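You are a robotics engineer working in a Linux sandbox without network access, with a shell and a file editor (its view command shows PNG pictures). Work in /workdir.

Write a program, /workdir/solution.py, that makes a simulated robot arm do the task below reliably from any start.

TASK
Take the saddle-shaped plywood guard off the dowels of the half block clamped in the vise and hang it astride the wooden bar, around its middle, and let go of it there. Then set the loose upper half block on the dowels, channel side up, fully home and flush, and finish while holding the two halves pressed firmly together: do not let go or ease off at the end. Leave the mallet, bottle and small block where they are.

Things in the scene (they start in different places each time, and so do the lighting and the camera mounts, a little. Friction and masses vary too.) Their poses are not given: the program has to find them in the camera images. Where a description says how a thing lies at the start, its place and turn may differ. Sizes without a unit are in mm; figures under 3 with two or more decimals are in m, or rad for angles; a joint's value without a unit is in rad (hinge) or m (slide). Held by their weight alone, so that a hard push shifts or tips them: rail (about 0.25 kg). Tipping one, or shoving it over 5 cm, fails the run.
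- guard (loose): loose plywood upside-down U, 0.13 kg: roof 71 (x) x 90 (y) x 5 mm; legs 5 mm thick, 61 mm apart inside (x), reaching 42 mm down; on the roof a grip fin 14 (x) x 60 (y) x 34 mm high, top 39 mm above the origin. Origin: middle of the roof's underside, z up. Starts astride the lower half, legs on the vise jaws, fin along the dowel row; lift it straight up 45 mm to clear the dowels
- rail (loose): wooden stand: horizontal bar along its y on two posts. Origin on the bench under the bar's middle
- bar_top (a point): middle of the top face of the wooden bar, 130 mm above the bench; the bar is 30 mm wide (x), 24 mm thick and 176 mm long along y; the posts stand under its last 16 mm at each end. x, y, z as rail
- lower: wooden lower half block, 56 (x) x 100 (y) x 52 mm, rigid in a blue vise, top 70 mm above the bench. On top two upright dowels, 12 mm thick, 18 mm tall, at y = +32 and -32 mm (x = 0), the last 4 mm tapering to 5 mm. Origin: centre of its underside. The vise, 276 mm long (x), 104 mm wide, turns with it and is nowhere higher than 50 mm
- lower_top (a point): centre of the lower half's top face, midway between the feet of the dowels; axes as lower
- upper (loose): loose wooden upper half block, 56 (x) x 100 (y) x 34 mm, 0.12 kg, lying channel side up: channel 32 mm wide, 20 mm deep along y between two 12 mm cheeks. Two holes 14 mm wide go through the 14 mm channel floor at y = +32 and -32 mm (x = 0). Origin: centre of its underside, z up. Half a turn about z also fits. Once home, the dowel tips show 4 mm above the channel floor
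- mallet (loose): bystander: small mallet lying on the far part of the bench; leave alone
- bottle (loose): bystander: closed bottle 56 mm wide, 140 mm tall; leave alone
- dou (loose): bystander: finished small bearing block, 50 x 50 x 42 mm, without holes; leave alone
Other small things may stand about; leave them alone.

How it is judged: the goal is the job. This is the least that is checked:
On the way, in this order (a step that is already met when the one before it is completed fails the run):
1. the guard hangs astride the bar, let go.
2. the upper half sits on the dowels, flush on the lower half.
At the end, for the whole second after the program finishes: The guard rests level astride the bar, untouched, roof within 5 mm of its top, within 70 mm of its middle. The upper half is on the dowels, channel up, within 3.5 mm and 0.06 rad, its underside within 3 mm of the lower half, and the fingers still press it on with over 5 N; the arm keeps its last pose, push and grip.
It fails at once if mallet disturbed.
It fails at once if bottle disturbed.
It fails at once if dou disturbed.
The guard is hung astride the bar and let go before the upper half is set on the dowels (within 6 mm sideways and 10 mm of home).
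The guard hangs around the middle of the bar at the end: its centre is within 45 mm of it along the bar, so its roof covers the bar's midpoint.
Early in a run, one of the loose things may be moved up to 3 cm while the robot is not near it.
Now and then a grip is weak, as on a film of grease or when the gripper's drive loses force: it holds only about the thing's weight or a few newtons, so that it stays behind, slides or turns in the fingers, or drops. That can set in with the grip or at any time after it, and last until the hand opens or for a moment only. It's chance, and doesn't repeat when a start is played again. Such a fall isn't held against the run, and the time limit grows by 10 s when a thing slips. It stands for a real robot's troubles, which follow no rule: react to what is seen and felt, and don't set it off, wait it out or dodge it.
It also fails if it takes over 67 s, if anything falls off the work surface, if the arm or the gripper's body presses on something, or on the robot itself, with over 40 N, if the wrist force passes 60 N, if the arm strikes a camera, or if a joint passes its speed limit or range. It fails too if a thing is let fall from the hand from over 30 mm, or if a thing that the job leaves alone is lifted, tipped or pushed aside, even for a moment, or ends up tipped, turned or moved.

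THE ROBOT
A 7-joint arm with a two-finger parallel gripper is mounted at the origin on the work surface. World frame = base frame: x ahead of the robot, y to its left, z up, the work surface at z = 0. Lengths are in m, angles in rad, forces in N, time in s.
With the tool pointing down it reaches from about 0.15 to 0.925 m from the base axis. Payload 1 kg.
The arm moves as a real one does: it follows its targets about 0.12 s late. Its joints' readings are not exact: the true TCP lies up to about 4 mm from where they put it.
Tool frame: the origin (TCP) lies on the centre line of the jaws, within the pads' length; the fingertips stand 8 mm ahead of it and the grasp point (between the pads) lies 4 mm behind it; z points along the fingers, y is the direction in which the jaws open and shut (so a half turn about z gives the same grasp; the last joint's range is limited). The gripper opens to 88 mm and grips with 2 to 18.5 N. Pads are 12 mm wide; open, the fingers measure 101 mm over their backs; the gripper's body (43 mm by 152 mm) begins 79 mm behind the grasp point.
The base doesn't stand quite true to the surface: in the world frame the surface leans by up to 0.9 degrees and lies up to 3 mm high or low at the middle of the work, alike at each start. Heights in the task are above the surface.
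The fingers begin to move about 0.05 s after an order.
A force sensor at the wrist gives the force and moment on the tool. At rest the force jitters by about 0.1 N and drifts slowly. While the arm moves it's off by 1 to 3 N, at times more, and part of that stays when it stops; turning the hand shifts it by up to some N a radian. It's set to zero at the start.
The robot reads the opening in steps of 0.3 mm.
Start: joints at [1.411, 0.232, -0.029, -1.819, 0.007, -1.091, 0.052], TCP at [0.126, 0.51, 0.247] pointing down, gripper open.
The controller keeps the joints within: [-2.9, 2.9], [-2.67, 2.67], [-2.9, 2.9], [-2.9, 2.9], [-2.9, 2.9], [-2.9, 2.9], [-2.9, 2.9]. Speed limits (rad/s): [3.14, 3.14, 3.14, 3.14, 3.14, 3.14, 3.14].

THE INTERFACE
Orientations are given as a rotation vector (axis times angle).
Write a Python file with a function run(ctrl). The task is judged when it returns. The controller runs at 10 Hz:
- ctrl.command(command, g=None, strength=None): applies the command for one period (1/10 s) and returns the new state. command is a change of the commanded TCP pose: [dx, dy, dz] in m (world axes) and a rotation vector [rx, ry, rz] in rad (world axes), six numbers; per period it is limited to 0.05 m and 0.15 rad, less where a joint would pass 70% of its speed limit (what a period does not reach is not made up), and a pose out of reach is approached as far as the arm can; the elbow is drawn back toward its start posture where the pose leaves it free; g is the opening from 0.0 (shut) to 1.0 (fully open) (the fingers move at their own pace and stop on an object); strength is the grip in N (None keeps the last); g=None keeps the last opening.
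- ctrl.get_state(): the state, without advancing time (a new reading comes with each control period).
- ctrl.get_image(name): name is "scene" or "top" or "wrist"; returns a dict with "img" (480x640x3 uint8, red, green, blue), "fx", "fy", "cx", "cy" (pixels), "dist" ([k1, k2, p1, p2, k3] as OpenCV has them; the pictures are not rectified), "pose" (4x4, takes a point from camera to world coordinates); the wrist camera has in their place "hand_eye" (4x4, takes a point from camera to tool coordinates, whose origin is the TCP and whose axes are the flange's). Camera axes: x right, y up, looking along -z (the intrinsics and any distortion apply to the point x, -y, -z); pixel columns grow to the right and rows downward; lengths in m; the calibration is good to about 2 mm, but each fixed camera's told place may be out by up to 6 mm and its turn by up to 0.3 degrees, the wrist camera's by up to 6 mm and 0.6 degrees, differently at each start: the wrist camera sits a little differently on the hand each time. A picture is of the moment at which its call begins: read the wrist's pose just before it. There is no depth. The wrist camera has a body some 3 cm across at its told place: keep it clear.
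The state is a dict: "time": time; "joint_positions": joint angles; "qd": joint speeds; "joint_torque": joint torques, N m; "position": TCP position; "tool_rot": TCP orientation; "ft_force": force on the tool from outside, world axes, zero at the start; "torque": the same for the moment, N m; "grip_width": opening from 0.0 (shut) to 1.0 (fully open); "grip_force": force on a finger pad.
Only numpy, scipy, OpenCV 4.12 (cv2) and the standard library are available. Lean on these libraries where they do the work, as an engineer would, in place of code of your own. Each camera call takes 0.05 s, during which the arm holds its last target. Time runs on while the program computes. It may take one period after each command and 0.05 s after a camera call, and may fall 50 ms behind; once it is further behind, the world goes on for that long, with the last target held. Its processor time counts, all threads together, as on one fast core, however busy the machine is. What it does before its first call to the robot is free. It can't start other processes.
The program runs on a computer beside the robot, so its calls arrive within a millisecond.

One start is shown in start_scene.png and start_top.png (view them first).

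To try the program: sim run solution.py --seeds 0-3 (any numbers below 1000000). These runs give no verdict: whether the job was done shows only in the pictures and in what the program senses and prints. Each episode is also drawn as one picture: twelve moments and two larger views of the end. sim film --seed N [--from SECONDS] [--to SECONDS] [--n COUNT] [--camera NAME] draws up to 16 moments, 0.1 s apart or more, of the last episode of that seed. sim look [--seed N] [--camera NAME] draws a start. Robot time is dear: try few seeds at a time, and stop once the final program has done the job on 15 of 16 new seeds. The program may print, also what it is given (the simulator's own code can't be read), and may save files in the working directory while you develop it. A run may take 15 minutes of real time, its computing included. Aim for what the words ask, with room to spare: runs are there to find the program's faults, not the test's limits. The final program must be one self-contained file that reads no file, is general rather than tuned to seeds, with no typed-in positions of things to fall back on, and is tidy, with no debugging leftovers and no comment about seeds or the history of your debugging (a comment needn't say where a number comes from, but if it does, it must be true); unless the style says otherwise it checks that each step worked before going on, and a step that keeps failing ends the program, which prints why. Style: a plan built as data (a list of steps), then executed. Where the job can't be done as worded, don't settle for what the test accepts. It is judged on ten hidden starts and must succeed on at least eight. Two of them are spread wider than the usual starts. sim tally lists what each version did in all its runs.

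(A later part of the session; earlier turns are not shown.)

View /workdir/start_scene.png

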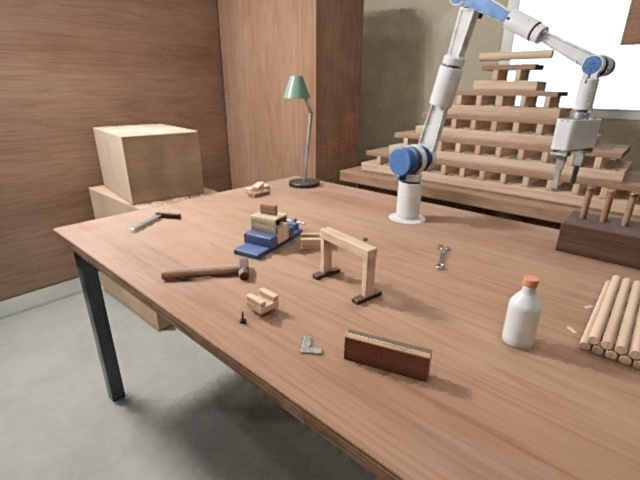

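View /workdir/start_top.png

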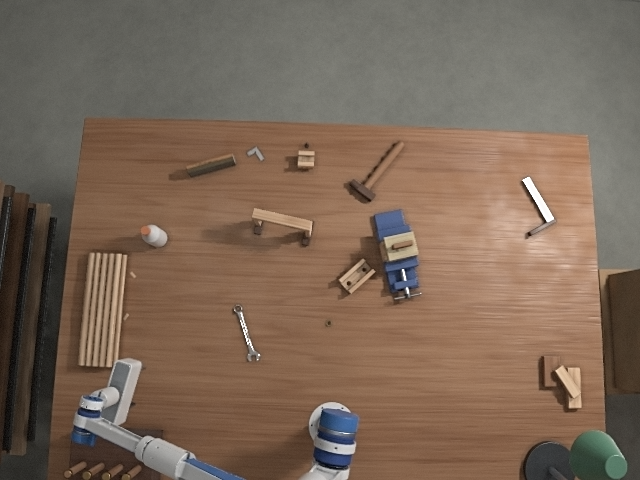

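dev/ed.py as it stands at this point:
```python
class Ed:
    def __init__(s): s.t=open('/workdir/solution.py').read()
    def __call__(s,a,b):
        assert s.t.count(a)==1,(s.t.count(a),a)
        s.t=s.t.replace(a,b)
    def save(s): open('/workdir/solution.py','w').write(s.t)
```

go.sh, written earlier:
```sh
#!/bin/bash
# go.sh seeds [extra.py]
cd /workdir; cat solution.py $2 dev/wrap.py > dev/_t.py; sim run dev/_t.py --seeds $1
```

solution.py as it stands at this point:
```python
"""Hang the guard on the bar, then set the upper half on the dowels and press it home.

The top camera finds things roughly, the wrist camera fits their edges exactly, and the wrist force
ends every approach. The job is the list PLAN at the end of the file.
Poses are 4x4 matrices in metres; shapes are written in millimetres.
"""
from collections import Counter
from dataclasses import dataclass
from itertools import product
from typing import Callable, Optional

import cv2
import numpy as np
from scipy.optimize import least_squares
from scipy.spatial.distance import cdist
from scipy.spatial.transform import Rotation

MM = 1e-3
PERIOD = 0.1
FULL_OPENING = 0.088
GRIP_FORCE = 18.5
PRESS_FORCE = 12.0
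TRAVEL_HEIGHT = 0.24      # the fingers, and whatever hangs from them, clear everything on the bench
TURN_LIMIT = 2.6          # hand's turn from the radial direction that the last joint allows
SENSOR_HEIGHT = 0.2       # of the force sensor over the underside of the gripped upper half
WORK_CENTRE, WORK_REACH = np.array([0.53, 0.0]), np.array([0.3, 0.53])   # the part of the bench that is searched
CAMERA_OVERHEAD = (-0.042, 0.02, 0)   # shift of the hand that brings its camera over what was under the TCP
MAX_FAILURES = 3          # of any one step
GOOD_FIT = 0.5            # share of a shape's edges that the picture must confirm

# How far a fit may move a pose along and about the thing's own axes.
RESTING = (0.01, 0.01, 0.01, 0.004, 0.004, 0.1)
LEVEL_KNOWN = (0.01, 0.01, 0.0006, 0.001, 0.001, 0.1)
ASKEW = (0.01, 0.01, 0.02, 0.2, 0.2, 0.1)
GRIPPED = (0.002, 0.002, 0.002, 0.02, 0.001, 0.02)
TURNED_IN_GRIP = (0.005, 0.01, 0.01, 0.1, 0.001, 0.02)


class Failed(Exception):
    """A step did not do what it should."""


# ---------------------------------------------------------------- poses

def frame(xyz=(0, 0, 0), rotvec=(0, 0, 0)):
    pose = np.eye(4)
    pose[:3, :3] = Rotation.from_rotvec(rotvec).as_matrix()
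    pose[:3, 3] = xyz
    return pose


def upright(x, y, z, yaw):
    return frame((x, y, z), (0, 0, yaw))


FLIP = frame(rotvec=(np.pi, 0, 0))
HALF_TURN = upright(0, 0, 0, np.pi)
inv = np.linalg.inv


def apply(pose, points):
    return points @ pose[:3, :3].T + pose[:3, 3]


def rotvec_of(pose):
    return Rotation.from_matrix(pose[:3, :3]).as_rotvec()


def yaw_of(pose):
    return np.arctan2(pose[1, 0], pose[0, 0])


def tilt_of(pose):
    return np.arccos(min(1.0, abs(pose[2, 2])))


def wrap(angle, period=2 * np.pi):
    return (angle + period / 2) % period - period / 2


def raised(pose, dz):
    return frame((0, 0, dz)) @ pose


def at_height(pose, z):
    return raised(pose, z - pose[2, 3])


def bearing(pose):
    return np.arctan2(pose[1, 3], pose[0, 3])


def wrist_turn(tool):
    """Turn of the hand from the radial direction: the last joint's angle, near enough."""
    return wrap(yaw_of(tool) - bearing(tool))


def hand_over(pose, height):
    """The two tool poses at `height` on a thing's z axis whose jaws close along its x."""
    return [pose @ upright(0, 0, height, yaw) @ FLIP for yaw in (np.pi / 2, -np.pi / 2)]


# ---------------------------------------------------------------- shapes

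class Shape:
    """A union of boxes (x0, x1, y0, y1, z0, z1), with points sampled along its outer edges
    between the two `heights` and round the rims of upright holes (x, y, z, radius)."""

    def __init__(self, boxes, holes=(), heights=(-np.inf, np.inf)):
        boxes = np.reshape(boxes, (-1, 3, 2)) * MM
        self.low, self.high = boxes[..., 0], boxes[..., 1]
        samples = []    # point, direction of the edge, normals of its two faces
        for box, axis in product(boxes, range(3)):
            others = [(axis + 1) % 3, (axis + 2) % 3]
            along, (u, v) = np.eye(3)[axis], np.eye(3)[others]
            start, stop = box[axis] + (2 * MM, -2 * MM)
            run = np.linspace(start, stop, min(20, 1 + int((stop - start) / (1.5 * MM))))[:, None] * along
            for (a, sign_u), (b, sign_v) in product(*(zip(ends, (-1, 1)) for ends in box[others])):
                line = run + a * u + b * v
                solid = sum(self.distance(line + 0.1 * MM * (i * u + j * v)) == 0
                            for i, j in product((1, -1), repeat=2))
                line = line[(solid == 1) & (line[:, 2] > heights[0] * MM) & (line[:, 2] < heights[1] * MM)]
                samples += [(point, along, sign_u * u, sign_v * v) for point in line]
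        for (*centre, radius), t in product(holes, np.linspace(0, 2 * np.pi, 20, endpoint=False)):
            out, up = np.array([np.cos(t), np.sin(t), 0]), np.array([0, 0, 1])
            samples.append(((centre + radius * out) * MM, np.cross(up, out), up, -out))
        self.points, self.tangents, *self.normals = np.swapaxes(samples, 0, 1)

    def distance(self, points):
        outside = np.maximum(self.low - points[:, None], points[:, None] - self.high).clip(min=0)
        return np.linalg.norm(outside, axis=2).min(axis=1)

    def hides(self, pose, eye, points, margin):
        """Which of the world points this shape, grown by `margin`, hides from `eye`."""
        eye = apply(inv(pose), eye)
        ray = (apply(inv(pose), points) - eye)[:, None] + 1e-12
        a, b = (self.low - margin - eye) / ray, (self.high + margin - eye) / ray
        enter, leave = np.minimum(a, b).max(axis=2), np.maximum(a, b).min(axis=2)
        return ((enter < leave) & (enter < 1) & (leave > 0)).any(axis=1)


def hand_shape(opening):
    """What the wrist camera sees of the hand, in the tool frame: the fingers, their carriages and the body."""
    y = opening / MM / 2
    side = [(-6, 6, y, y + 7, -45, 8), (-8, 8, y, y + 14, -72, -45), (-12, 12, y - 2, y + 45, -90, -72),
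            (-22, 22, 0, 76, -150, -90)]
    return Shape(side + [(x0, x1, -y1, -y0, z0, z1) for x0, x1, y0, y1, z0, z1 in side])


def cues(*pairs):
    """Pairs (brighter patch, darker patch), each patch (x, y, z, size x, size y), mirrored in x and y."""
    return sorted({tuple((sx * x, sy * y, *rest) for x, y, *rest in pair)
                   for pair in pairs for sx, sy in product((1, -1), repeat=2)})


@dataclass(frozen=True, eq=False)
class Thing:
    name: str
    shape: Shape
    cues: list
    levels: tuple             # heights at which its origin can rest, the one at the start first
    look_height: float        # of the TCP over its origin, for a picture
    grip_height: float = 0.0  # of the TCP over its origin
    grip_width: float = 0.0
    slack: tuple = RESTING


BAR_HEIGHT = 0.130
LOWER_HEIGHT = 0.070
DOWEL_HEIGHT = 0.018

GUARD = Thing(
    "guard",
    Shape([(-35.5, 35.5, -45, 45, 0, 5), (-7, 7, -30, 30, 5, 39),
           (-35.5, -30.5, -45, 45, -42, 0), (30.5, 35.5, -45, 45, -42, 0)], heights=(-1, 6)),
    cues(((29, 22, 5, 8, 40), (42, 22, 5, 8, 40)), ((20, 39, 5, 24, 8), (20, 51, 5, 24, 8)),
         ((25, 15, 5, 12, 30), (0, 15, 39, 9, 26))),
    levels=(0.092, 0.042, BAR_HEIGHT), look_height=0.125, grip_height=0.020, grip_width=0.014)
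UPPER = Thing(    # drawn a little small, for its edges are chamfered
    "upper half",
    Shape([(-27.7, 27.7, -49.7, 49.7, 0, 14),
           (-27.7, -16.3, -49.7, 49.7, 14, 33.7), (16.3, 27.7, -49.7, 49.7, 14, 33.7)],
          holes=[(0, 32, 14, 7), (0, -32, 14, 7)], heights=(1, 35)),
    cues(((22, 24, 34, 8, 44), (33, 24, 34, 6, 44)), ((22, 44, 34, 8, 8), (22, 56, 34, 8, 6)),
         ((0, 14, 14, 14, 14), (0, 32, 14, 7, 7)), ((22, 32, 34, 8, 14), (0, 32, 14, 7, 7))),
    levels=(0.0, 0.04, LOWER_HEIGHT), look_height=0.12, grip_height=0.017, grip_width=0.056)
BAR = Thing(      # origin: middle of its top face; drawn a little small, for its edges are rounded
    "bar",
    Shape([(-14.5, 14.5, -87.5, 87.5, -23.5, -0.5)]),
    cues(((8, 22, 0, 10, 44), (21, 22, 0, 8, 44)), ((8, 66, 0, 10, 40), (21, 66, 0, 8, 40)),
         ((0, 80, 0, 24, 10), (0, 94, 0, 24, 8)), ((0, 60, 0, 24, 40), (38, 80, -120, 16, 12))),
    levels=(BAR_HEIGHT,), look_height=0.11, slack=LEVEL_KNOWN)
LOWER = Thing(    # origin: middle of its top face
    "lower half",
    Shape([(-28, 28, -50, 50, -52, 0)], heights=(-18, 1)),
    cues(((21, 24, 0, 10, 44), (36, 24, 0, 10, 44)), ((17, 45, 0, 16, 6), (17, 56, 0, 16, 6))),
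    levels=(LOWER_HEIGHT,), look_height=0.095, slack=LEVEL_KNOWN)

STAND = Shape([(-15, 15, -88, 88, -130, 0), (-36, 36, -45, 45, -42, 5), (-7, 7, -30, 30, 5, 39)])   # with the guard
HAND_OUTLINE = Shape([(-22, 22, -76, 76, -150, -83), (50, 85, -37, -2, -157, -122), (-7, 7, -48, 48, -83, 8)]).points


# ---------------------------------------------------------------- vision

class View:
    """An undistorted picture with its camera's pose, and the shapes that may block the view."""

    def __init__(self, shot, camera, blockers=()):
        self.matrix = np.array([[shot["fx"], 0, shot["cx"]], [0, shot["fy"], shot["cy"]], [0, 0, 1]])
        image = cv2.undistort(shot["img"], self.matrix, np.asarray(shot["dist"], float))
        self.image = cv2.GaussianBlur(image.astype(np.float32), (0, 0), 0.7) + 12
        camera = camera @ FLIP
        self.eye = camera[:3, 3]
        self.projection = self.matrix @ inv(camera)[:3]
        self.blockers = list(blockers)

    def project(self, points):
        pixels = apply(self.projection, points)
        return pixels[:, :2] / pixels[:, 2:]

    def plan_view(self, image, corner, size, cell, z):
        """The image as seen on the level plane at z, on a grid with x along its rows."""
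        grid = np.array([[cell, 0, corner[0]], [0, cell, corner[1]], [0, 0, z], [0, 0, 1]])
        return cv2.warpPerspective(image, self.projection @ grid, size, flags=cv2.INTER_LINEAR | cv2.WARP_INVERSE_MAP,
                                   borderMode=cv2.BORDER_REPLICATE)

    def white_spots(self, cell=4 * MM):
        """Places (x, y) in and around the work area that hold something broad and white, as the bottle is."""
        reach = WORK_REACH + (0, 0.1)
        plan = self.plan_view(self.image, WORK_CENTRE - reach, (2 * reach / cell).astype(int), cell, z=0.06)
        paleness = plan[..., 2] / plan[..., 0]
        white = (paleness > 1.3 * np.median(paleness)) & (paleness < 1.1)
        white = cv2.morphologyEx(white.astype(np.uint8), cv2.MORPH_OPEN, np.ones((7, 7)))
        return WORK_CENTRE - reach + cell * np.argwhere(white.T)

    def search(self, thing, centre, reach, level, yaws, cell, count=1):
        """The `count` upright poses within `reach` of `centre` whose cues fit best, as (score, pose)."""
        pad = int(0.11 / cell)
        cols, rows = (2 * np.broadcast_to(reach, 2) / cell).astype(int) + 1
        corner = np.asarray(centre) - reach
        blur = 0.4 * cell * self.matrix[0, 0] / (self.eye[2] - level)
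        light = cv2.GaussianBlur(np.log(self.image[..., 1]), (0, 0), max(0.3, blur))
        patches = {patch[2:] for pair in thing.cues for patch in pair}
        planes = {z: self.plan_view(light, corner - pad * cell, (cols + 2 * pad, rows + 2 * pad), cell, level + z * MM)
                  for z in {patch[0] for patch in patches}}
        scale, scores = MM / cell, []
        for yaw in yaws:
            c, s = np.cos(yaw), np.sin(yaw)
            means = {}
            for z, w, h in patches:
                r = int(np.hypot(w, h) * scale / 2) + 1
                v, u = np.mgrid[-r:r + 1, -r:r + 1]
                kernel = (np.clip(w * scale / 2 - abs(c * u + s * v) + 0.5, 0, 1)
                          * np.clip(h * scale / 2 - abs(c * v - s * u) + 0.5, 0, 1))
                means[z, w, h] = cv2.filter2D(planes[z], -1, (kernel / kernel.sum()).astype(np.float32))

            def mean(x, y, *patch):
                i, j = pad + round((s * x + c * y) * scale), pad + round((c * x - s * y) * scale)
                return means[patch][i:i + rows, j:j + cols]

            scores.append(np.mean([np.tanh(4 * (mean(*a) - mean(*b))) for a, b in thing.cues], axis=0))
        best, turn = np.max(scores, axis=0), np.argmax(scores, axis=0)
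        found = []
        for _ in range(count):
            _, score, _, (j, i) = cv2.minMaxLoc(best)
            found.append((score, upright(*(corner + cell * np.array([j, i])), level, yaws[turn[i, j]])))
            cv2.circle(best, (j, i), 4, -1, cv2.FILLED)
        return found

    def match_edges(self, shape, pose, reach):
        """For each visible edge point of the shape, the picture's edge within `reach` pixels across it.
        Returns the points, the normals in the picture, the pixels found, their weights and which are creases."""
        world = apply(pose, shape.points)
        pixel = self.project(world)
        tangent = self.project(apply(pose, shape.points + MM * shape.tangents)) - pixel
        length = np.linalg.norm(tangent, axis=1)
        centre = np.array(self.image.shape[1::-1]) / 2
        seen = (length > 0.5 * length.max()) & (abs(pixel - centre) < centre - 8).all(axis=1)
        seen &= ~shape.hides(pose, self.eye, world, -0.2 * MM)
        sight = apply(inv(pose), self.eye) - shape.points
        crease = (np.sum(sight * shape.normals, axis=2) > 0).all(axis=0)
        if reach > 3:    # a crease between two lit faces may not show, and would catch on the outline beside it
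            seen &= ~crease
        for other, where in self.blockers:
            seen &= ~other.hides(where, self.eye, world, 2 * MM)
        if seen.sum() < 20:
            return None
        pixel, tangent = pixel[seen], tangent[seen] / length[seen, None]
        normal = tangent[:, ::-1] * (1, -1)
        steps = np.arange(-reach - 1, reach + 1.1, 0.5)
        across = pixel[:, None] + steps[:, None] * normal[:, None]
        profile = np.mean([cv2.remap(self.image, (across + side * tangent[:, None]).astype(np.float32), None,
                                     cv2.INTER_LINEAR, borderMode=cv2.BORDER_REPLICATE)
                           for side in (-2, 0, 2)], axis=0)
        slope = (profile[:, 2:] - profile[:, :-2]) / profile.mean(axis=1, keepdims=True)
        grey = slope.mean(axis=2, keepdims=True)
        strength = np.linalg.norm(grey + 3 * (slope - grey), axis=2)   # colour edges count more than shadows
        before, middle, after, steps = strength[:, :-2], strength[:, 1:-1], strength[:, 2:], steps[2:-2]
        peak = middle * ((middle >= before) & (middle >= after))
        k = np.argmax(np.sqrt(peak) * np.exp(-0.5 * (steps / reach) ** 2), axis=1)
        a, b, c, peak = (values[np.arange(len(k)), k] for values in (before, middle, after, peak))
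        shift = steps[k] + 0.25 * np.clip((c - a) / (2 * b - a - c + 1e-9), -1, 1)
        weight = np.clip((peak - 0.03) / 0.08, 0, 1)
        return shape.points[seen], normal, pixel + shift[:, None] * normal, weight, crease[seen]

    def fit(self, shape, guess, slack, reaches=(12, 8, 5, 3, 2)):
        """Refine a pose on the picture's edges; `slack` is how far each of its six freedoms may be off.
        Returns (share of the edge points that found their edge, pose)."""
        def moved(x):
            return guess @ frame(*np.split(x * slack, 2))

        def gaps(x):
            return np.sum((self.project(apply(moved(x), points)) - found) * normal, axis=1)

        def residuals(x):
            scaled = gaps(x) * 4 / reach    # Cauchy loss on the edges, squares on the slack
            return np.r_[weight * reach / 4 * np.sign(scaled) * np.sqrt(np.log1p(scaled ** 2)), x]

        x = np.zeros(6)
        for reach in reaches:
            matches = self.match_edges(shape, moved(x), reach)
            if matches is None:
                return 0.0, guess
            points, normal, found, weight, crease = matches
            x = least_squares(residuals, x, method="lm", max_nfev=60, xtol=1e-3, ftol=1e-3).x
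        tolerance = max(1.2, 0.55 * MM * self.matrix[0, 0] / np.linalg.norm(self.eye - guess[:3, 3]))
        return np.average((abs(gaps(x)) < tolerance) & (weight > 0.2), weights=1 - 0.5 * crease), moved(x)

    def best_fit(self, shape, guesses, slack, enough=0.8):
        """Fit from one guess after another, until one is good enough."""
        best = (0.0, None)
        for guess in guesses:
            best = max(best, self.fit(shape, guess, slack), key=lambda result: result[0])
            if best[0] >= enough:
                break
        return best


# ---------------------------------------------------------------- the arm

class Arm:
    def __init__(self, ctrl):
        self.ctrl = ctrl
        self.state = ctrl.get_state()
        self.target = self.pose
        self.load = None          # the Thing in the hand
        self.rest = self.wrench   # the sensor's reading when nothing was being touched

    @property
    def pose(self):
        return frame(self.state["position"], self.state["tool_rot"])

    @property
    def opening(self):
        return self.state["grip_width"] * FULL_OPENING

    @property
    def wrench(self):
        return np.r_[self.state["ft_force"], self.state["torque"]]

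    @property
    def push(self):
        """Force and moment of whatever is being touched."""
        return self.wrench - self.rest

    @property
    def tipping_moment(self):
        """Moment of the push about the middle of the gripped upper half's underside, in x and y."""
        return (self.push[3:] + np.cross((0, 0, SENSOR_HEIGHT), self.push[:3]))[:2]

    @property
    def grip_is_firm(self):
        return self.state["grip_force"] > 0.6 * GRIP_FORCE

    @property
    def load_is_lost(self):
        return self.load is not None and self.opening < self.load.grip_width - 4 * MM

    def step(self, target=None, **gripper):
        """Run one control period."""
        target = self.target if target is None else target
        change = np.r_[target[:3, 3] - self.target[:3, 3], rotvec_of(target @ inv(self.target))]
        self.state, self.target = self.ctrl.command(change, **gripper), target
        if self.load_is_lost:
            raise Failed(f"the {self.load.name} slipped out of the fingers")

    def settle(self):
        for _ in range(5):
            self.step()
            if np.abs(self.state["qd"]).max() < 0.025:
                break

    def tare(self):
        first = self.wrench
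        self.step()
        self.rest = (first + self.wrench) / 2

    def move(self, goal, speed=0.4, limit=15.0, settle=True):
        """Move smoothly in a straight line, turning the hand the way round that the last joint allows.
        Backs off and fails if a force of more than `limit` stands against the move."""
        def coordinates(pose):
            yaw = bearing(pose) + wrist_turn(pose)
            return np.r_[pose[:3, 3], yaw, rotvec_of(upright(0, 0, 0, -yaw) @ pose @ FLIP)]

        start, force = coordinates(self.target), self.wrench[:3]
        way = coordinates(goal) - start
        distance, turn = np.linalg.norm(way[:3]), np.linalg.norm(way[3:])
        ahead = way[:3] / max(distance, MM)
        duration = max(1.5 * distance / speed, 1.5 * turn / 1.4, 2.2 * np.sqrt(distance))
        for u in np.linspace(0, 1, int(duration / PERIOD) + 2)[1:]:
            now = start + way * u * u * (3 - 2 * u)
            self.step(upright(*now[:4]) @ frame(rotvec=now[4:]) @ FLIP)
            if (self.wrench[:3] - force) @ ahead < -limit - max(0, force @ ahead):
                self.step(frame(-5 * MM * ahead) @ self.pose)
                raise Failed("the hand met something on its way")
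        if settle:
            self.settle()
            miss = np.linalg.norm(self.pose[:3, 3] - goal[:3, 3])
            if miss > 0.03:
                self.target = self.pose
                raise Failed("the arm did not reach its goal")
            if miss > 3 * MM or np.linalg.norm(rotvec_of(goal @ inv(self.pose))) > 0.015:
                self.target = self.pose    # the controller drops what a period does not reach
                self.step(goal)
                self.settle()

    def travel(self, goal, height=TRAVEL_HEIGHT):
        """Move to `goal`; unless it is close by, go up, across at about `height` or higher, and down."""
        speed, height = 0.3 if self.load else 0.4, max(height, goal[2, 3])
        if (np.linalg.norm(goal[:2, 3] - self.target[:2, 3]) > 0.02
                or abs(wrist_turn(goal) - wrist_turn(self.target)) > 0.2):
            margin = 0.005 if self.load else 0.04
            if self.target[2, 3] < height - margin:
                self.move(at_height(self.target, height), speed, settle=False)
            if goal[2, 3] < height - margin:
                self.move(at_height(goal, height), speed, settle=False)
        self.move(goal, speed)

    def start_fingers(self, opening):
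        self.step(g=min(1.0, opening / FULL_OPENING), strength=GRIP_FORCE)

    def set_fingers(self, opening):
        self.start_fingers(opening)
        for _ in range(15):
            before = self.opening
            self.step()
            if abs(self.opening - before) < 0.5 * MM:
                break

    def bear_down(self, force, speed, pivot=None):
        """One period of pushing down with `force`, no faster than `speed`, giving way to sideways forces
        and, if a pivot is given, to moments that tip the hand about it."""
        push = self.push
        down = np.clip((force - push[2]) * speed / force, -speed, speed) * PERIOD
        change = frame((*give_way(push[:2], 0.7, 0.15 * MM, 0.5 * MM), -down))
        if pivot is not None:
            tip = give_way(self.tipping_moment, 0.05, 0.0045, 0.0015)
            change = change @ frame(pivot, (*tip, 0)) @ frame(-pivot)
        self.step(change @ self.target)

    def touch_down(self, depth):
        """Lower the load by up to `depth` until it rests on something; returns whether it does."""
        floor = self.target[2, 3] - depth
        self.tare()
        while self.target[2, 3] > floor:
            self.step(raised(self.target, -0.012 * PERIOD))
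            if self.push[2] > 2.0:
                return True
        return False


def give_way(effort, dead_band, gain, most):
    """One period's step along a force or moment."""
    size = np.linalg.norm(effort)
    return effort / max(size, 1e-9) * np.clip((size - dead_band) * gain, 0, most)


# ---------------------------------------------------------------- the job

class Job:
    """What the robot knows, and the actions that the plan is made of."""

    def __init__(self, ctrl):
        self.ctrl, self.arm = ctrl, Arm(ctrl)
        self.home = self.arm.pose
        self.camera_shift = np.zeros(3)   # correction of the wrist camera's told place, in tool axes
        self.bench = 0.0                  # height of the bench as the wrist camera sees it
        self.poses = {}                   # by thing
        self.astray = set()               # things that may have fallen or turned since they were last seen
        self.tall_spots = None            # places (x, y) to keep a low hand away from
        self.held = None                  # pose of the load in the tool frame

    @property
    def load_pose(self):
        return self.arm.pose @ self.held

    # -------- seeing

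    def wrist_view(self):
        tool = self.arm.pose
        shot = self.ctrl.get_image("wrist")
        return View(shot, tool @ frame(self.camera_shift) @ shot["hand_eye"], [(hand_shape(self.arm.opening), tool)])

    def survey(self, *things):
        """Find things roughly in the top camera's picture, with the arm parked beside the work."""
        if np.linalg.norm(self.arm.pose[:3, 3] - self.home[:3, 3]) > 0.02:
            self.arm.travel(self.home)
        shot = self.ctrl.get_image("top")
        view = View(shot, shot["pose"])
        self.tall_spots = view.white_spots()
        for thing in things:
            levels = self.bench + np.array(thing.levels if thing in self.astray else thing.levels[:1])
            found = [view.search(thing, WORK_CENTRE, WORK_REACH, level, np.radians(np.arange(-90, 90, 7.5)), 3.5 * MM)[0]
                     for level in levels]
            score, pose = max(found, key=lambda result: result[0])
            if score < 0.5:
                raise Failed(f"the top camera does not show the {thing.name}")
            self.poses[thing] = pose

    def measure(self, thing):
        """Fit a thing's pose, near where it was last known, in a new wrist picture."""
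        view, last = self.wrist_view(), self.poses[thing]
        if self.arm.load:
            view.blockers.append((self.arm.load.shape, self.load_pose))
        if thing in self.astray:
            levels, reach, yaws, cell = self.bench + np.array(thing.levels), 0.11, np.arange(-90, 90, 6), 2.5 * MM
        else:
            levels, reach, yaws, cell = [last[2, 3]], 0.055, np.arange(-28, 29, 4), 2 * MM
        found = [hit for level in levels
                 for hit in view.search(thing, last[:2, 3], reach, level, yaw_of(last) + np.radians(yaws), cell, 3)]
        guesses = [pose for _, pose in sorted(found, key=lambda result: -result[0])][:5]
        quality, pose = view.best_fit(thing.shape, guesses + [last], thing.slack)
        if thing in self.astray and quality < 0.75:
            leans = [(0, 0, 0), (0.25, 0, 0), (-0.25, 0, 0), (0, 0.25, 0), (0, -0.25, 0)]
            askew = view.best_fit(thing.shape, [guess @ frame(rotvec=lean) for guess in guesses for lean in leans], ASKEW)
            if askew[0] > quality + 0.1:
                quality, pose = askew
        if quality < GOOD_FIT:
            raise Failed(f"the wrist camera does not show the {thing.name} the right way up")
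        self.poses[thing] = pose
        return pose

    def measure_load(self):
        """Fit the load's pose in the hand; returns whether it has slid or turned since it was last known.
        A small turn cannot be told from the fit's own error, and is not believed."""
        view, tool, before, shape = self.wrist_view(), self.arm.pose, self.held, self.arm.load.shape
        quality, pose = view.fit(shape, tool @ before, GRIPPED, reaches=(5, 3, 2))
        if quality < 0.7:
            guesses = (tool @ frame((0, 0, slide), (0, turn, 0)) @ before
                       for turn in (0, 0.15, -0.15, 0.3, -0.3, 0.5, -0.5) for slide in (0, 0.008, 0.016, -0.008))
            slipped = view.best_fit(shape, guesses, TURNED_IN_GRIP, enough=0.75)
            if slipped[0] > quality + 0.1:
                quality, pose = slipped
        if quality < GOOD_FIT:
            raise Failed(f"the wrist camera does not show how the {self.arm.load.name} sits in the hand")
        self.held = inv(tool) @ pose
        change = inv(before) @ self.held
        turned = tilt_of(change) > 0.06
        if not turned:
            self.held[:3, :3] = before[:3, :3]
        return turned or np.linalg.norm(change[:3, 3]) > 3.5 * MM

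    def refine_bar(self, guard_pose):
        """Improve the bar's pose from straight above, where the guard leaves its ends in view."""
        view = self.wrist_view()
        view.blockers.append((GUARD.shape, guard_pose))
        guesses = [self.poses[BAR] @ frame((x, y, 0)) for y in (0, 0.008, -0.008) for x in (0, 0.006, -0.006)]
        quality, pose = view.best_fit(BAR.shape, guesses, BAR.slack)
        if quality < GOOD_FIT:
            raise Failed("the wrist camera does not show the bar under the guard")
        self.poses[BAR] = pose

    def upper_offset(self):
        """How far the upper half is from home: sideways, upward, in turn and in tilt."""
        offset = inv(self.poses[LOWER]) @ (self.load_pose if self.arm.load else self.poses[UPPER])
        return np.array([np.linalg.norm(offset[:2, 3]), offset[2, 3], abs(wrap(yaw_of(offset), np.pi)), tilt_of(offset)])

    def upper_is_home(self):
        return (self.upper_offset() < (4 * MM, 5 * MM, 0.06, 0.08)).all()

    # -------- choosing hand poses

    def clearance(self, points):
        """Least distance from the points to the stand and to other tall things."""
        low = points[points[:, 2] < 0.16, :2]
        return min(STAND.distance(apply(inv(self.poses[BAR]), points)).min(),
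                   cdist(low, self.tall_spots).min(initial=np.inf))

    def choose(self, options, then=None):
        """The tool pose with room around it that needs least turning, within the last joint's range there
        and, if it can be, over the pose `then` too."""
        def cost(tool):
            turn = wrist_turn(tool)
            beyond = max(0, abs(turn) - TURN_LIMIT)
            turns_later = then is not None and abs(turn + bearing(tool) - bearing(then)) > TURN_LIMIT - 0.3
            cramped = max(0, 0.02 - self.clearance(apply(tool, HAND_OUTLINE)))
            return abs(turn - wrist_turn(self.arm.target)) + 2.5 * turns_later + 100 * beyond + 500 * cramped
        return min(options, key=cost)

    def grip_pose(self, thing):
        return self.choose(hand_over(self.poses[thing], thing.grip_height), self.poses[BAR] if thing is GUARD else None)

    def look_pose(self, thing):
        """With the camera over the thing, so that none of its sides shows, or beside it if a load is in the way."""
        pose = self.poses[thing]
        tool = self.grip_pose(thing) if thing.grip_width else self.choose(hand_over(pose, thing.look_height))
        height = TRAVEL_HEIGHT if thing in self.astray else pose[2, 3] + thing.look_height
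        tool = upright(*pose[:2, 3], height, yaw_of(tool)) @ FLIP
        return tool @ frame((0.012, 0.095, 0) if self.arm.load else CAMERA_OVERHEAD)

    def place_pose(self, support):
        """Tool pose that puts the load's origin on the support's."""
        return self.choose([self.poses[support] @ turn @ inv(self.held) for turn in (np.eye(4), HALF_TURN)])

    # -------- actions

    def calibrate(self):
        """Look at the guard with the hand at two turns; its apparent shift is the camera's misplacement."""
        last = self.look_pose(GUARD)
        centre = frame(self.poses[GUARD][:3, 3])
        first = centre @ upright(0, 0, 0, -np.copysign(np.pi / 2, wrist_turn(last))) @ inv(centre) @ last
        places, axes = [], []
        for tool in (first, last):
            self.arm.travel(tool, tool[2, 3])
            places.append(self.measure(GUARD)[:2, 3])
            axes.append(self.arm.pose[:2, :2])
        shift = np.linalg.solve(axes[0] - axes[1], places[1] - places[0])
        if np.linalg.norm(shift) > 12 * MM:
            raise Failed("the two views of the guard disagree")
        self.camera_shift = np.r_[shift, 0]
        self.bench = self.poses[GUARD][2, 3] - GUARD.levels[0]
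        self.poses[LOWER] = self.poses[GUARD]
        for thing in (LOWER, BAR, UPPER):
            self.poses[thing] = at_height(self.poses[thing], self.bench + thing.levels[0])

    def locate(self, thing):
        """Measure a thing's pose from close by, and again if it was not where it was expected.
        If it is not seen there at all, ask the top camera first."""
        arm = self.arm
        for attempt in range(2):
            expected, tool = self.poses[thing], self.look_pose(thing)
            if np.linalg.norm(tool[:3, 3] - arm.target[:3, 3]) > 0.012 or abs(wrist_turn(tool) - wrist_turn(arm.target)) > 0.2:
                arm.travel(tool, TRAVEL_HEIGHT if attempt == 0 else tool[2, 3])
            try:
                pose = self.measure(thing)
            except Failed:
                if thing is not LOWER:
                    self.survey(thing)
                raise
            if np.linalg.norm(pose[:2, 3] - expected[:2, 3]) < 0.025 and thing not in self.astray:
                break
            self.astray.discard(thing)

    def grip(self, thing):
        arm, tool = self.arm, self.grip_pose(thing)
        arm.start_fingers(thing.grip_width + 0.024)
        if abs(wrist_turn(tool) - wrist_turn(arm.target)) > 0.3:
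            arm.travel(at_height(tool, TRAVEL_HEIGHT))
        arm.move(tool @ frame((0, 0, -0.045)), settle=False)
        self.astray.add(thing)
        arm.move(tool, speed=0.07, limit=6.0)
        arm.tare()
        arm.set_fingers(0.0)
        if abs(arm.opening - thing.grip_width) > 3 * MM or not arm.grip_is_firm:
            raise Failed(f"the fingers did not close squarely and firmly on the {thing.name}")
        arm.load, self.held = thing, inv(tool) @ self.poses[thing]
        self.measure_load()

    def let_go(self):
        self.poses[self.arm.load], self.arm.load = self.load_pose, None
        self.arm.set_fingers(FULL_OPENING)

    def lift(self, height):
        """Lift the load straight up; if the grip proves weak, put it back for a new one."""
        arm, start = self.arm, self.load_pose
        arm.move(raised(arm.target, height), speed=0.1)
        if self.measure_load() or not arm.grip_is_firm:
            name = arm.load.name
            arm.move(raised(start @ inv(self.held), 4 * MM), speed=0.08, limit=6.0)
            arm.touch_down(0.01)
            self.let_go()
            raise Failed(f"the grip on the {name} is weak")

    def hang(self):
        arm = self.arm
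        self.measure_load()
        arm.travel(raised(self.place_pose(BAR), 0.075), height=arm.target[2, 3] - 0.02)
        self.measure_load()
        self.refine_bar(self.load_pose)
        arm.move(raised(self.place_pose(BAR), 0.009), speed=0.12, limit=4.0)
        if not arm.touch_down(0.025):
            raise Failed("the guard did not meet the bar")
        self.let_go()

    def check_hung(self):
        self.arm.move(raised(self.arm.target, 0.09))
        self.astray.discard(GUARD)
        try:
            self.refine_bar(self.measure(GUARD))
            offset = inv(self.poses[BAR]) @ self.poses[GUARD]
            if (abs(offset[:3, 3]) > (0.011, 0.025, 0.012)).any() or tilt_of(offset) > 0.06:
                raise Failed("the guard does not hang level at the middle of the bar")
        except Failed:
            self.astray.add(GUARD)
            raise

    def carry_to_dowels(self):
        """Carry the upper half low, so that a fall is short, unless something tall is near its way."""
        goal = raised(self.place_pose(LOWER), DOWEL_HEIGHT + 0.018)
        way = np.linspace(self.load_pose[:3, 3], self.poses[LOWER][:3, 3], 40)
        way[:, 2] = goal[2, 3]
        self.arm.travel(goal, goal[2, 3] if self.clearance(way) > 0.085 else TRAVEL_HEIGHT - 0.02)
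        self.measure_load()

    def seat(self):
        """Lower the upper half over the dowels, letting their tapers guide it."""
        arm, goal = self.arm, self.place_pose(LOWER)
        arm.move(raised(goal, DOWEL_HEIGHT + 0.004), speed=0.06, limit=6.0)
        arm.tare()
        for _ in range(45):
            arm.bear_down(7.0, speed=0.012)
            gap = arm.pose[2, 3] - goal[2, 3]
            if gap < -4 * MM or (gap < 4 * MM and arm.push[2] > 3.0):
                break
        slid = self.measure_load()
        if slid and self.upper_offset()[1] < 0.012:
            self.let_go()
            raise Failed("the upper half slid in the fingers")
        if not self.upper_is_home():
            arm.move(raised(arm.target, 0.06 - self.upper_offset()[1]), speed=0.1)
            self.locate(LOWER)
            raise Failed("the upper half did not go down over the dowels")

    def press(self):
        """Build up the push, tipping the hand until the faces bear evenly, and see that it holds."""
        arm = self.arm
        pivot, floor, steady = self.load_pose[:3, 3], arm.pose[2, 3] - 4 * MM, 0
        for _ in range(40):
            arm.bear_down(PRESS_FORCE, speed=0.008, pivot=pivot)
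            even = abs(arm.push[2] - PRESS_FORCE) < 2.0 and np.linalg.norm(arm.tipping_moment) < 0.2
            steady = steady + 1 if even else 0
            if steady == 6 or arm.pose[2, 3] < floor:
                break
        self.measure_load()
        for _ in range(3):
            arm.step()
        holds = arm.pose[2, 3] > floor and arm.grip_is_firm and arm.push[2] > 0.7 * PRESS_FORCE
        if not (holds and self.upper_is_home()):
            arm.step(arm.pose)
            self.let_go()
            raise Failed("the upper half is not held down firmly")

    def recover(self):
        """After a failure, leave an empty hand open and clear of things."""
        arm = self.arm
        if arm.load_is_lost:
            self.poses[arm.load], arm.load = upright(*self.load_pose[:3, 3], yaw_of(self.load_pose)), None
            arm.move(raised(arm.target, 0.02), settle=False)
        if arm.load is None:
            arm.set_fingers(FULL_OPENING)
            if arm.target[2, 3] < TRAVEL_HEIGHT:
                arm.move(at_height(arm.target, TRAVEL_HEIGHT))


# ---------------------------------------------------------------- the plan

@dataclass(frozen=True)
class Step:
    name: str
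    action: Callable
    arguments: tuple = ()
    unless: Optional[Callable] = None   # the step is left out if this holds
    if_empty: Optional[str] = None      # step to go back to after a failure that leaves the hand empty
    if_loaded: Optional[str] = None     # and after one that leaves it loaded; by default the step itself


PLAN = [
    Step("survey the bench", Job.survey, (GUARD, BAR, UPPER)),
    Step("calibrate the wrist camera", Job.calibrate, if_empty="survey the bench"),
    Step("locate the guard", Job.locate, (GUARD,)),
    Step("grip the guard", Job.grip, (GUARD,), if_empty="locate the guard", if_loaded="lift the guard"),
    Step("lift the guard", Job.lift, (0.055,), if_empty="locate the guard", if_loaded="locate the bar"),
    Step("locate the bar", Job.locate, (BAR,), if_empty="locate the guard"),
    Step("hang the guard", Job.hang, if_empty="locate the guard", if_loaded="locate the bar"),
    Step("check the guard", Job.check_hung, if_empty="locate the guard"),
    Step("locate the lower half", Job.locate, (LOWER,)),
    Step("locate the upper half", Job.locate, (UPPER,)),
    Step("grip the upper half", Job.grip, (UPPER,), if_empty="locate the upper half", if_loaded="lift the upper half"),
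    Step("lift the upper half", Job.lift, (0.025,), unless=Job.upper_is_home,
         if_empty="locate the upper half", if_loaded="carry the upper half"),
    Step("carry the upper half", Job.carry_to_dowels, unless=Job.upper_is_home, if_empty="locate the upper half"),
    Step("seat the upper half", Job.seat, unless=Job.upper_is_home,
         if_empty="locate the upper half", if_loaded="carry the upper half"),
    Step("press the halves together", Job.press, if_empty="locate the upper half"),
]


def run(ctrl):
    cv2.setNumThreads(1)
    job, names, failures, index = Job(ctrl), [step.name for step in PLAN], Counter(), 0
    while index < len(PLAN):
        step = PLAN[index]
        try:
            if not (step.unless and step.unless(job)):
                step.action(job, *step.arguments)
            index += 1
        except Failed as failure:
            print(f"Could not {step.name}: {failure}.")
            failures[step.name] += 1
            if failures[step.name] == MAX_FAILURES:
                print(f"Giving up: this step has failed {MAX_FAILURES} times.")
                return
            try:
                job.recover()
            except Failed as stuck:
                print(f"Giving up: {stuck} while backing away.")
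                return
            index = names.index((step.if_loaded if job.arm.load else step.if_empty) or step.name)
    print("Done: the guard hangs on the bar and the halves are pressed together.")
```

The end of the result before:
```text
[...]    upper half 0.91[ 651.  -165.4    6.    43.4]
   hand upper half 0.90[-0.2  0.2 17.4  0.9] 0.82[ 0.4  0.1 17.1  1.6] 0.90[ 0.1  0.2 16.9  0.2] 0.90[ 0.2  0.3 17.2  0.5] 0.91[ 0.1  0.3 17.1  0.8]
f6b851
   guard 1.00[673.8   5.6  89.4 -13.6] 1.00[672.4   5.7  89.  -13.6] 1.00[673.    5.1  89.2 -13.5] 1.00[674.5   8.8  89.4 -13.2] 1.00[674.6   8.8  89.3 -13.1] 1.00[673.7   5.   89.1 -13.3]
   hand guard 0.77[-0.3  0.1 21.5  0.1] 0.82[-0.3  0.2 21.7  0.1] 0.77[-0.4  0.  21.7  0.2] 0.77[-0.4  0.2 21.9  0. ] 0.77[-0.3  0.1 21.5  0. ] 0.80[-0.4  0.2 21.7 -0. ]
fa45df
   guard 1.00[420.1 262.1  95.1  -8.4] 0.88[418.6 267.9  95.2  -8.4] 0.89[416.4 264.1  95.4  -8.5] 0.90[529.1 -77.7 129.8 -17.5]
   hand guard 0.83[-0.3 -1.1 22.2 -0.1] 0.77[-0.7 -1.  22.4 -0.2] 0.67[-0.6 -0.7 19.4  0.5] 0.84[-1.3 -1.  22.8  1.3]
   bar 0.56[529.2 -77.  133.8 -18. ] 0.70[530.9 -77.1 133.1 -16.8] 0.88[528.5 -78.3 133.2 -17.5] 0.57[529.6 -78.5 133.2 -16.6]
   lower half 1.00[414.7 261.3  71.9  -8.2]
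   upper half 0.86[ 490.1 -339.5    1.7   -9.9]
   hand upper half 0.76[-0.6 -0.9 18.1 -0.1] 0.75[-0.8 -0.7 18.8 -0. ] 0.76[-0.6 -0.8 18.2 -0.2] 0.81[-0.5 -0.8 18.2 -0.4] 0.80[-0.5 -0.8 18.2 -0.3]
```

```bash
cd /workdir; python3 - <<'E'
import sys; sys.path.insert(0,'dev')
from ed import Ed
rep=Ed()
rep("GOOD_FIT = 0.5            # share of a shape's edges that the picture must confirm\n","")
rep("    slack: tuple = RESTING\n","    slack: tuple = RESTING\n    good_fit: float = 0.55    # share of its edges that a picture must confirm\n")
rep("look_height=0.11, slack=LEVEL_KNOWN)","look_height=0.11, slack=LEVEL_KNOWN, good_fit=0.4)")
rep("""        if quality < GOOD_FIT:
            raise Failed(f"the wrist camera does not show the {thing""","""        if quality < thing.good_fit:
            raise Failed(f"the wrist camera does not show the {thing""")
rep("""        if quality < GOOD_FIT:
            raise Failed(f"the wrist camera does not show how""","""        if quality < self.arm.load.good_fit:
            raise Failed(f"the wrist camera does not show how""")
rep("if quality < GOOD_FIT:","if quality < BAR.good_fit:")
rep("""        if self.measure_load() or not arm.grip_is_firm:
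            name = arm.load.name
""","""        slid = self.measure_load()
        if (slid and arm.load not in self.put_back) or not arm.grip_is_firm:
            thing = arm.load
            self.put_back.add(thing)
""")
rep('f"the grip on the {name} is weak"','f"the grip on the {thing.name} is weak"')
rep("""        self.tall_spots = None ""","""        self.put_back = set()             # things that have been put back for a new grip
        self.tall_spots = None """)
rep('''if the grip proves weak, put it back for a new one."""''','''if the grip proves weak, put it back for a new one.
        A load that shifts again, yet stays in the hand, is carried as it now sits."""''')
rep.save()
E
cat > dev/f_drop.py <<'E'
DROPS={}
def FAULT(s,g,strength):
    if g is not None: s.g=g
    for name,(dt,w) in list(DROPS.items()):
        if s.step==name and s.t-s.t0>=dt:
            del DROPS[name]; s.weak=s.t+.25; print('   >> injected drop'); return (w+3)/88,strength
    if s.weak and s.t>=s.weak:
        s.weak=None; return s.g,strength
    return g,strength
E
(cat dev/f_drop.py; echo "DROPS.update({'locate the bar':(1.8,14)})") > dev/f1.py
(cat dev/f_drop.py; echo "DROPS.update({'carry the upper half':(1.7,56)})") > dev/f2.py
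dev/go.sh 4 dev/f1.py | grep -v held; dev/go.sh 7 dev/f2.py | grep -v held
```

```text
seed 4: ran (51.03 s, 2.17 s of it while the program computed)
  peaks (forces smoothed over 0.04 s; joint_speed as a share of its limit): {'wrist_N': 10.63, 'joint_speed': 0.41}
  printed:
      0.0 survey the bench
      0.0 calibrate the wrist camera
          fit guard q=1.00 [673.8   5.6  89.4] [-13.6   0.   -0. ]
          fit guard q=1.00 [672.4   5.7  89. ] [-13.6   0.   -0. ]
      6.7 locate the guard
          fit guard q=1.00 [673.    5.   89.2] [-13.5   0.   -0. ]
      7.3 grip the guard
          fit guard q=0.75 [672.9   4.8  88.2] [-13.5   0.    0. ]
      9.8 lift the guard
          fit guard q=0.79 [673.3   4.7 142.3] [-13.5  -0.   -0. ]
     10.9 locate the bar
       >> injected drop
    Could not locate the bar: the guard slipped out of the fingers.
     14.4 locate the guard
          fit guard q=1.00 [ 618.7 -284.9   40. ] [-34.  -0.   0.]
          fit guard q=1.00 [ 618.7 -285.    39.4] [-34.   0.   0.]
     16.8 grip the guard
          fit guard q=0.76 [ 618.7 -285.5   38.2] [-33.9   0.2   0.2]
     19.3 lift the guard
          fit guard q=0.86 [ 618.8 -285.9   92.4] [-34.1   0.4   0.6]
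     20.3 locate the bar
          fit bar q=0.85 [ 523.5 -328.5  126.7] [-11.   0.  -0.]
     22.3 hang the guard
          fit guard q=0.79 [ 620.1 -345.4  215.7] [-7.4  0.   0.4]
          fit guard q=0.80 [ 524.8 -328.   202.2] [-10.9   0.1   0.4]
          fit bar q=0.81 [ 524.1 -327.6  126.8] [-10.5   0.   -0. ]
     26.3 check the guard
          fit guard q=1.00 [ 524.2 -327.6  127.1] [-10.5   0.1   0.1]
          fit bar q=0.98 [ 523.4 -329.4  126.6] [-11.4   0.   -0. ]
     27.2 locate the lower half
          fit lower half q=0.86 [671.8   1.1  66.5] [-14.1  -0.   -0. ]
     29.5 locate the upper half
          fit upper half q=0.88 [625.6 201.4  -1.7] [-23.8   0.1  -0. ]
     32.3 grip the upper half
    Could not grip the upper half: the fingers did not close squarely and firmly on the upper half.
     36.5 locate the upper half
          fit upper half q=0.92 [625.7 201.6  -0.3] [-23.3   0.   -0. ]
          fit upper half q=0.86 [626.2 201.4  -1.7] [-23.4   0.1  -0. ]
     38.4 grip the upper half
          fit upper half q=0.88 [626.8 201.   -2.8] [-23.2   0.2   0.2]
     41.0 lift the upper half
          fit upper half q=0.87 [626.6 200.9  21.6] [-23.2   0.1   0. ]
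     41.6 carry the upper half
          fit upper half q=0.76 [671.6   1.1 103.1] [-14.  -0.   0.]
     43.7 seat the upper half
          fit upper half q=0.75 [672.3   1.4  66.2] [-13.9  -0.1  -0.4]
     46.5 press the halves together
          fit upper half q=0.76 [672.5   1.4  66.2] [-13.9   0.   -0.4]
    Done: the guard hangs on the bar and the halves are pressed together.
    id f6b851 shift [-0.6  0.8  0. ] minq {'guard': 0.75, 'bar': 0.81, 'lower half': 0.86, 'upper half': 0.75} maxq7 1.89
    end 48.7s hold 11.8..12.0 side [-1.7 -0.1] cop [ 8.2 -1.5] offset [ 0.7 -0.2  0.   0.1] hand tilt [ 0.1 -0.1] guard on bar [0.4 1.9 0.5]
seed 4 drawn, picture: /workdir/pics/film_26_4.png
1 run
seed 7: ran (44.88 s, 3.42 s of it while the program computed)
  peaks (forces smoothed over 0.04 s; joint_speed as a share of its limit): {'wrist_N': 12.59, 'joint_speed': 0.45}
  printed:
      0.0 survey the bench
      0.0 calibrate the wrist camera
          fit guard q=1.00 [481.1 241.9  98.2] [-8.5 -0.  -0. ]
          fit guard q=1.00 [480.1 239.   97.4] [-8.4  0.  -0. ]
      4.8 locate the guard
          fit guard q=1.00 [482.  239.9  97.5] [-8.4  0.  -0. ]
      4.8 grip the guard
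          fit guard q=0.84 [481.6 240.3  96.8] [-8.3 -0.   0. ]
      7.3 lift the guard
          fit guard q=0.83 [481.8 240.2 151.1] [-7.9 -0.  -0.2]
      8.4 locate the bar
          fit bar q=0.72 [ 591.6 -329.3  135.4] [10.6  0.  -0. ]
     12.5 hang the guard
          fit guard q=0.79 [ 675.9 -294.1  223.1] [15.5  0.1 -0.3]
          fit guard q=0.86 [ 591.8 -329.7  210.8] [11.   0.1 -0.4]
          fit bar q=0.75 [ 592.6 -327.7  135.4] [12.4  0.  -0. ]
     16.9 check the guard
          fit guard q=0.98 [ 593.1 -328.1  132.3] [12.8  0.   0.1]
          fit bar q=0.68 [ 593.4 -328.3  134.5] [13.2  0.  -0. ]
     17.8 locate the lower half
          fit lower half q=0.95 [482.2 239.9  75. ] [-9.5 -0.  -0. ]
     21.3 locate the upper half
          fit upper half q=0.95 [653.3  36.9   4.5] [-63.1   0.1   0. ]
          fit upper half q=0.94 [653.4  37.1   4.4] [-63.1   0.   -0. ]
     25.4 grip the upper half
          fit upper half q=0.90 [653.2  37.4   3.3] [-63.    1.1   0.5]
     27.9 lift the upper half
          fit upper half q=0.88 [653.   37.3  28.2] [-63.1   1.1   0.5]
     28.6 carry the upper half
       >> injected drop
    Could not carry the upper half: the upper half slipped out of the fingers.
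     33.2 locate the upper half
          fit upper half q=0.60 [482.5 238.2  55.4] [-9.6  0.   0.1]
          fit upper half q=0.64 [468.8 241.8  67.9] [-21.2  37.5   4. ]
          fit upper half q=0.62 [482.9 241.5  47.3] [-9.6  0.1  0. ]
     35.5 grip the upper half
          fit upper half q=0.30 [481.7 240.6  47.1] [-10.    0.2   0.5]
          fit upper half q=0.45 [480.7 235.2  57.6] [-9.8  4.5 26. ]
    Could not grip the upper half: the wrist camera does not show how the upper half sits in the hand.
     37.9 press the halves together
          fit upper half q=0.28 [481.7 240.6  46.6] [-9.9  0.3  0.4]
          fit upper half q=0.48 [481.  235.3  57.8] [-10.3   4.3  24.4]
    Could not press the halves together: the wrist camera does not show how the upper half sits in the hand.
     40.1 press the halves together
          fit upper half q=0.32 [481.8 240.7  46.3] [-9.7  0.2  0.1]
          fit upper half q=0.48 [480.8 235.3  57.5] [-10.    4.4  25. ]
    Could not press the halves together: the wrist camera does not show how the upper half sits in the hand.
     41.2 press the halves together
          fit upper half q=0.27 [481.8 240.7  46.1] [-9.7  0.2  0.1]
          fit upper half q=0.49 [481.  235.3  57.8] [-10.3   4.3  24.3]
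    Could not press the halves together: the wrist camera does not show how the upper half sits in the hand.
    Giving up: this step has failed 3 times.
    id 1d137b shift [1.2 1.8 0. ] minq {'guard': 0.79, 'bar': 0.68, 'lower half': 0.95, 'upper half': 0.27} maxq7 2.24
    end 42.2s hold 11.8..12.1 side [-0.7 -0.1] cop [-3.9 -2.4] offset [  1.8 -27.4   0.1   0.3] hand tilt [ 0.2 -0.3] guard on bar [-0.2  0.3 -2.2]
seed 7 drawn, picture: /workdir/pics/film_27_7.png
1 run
```

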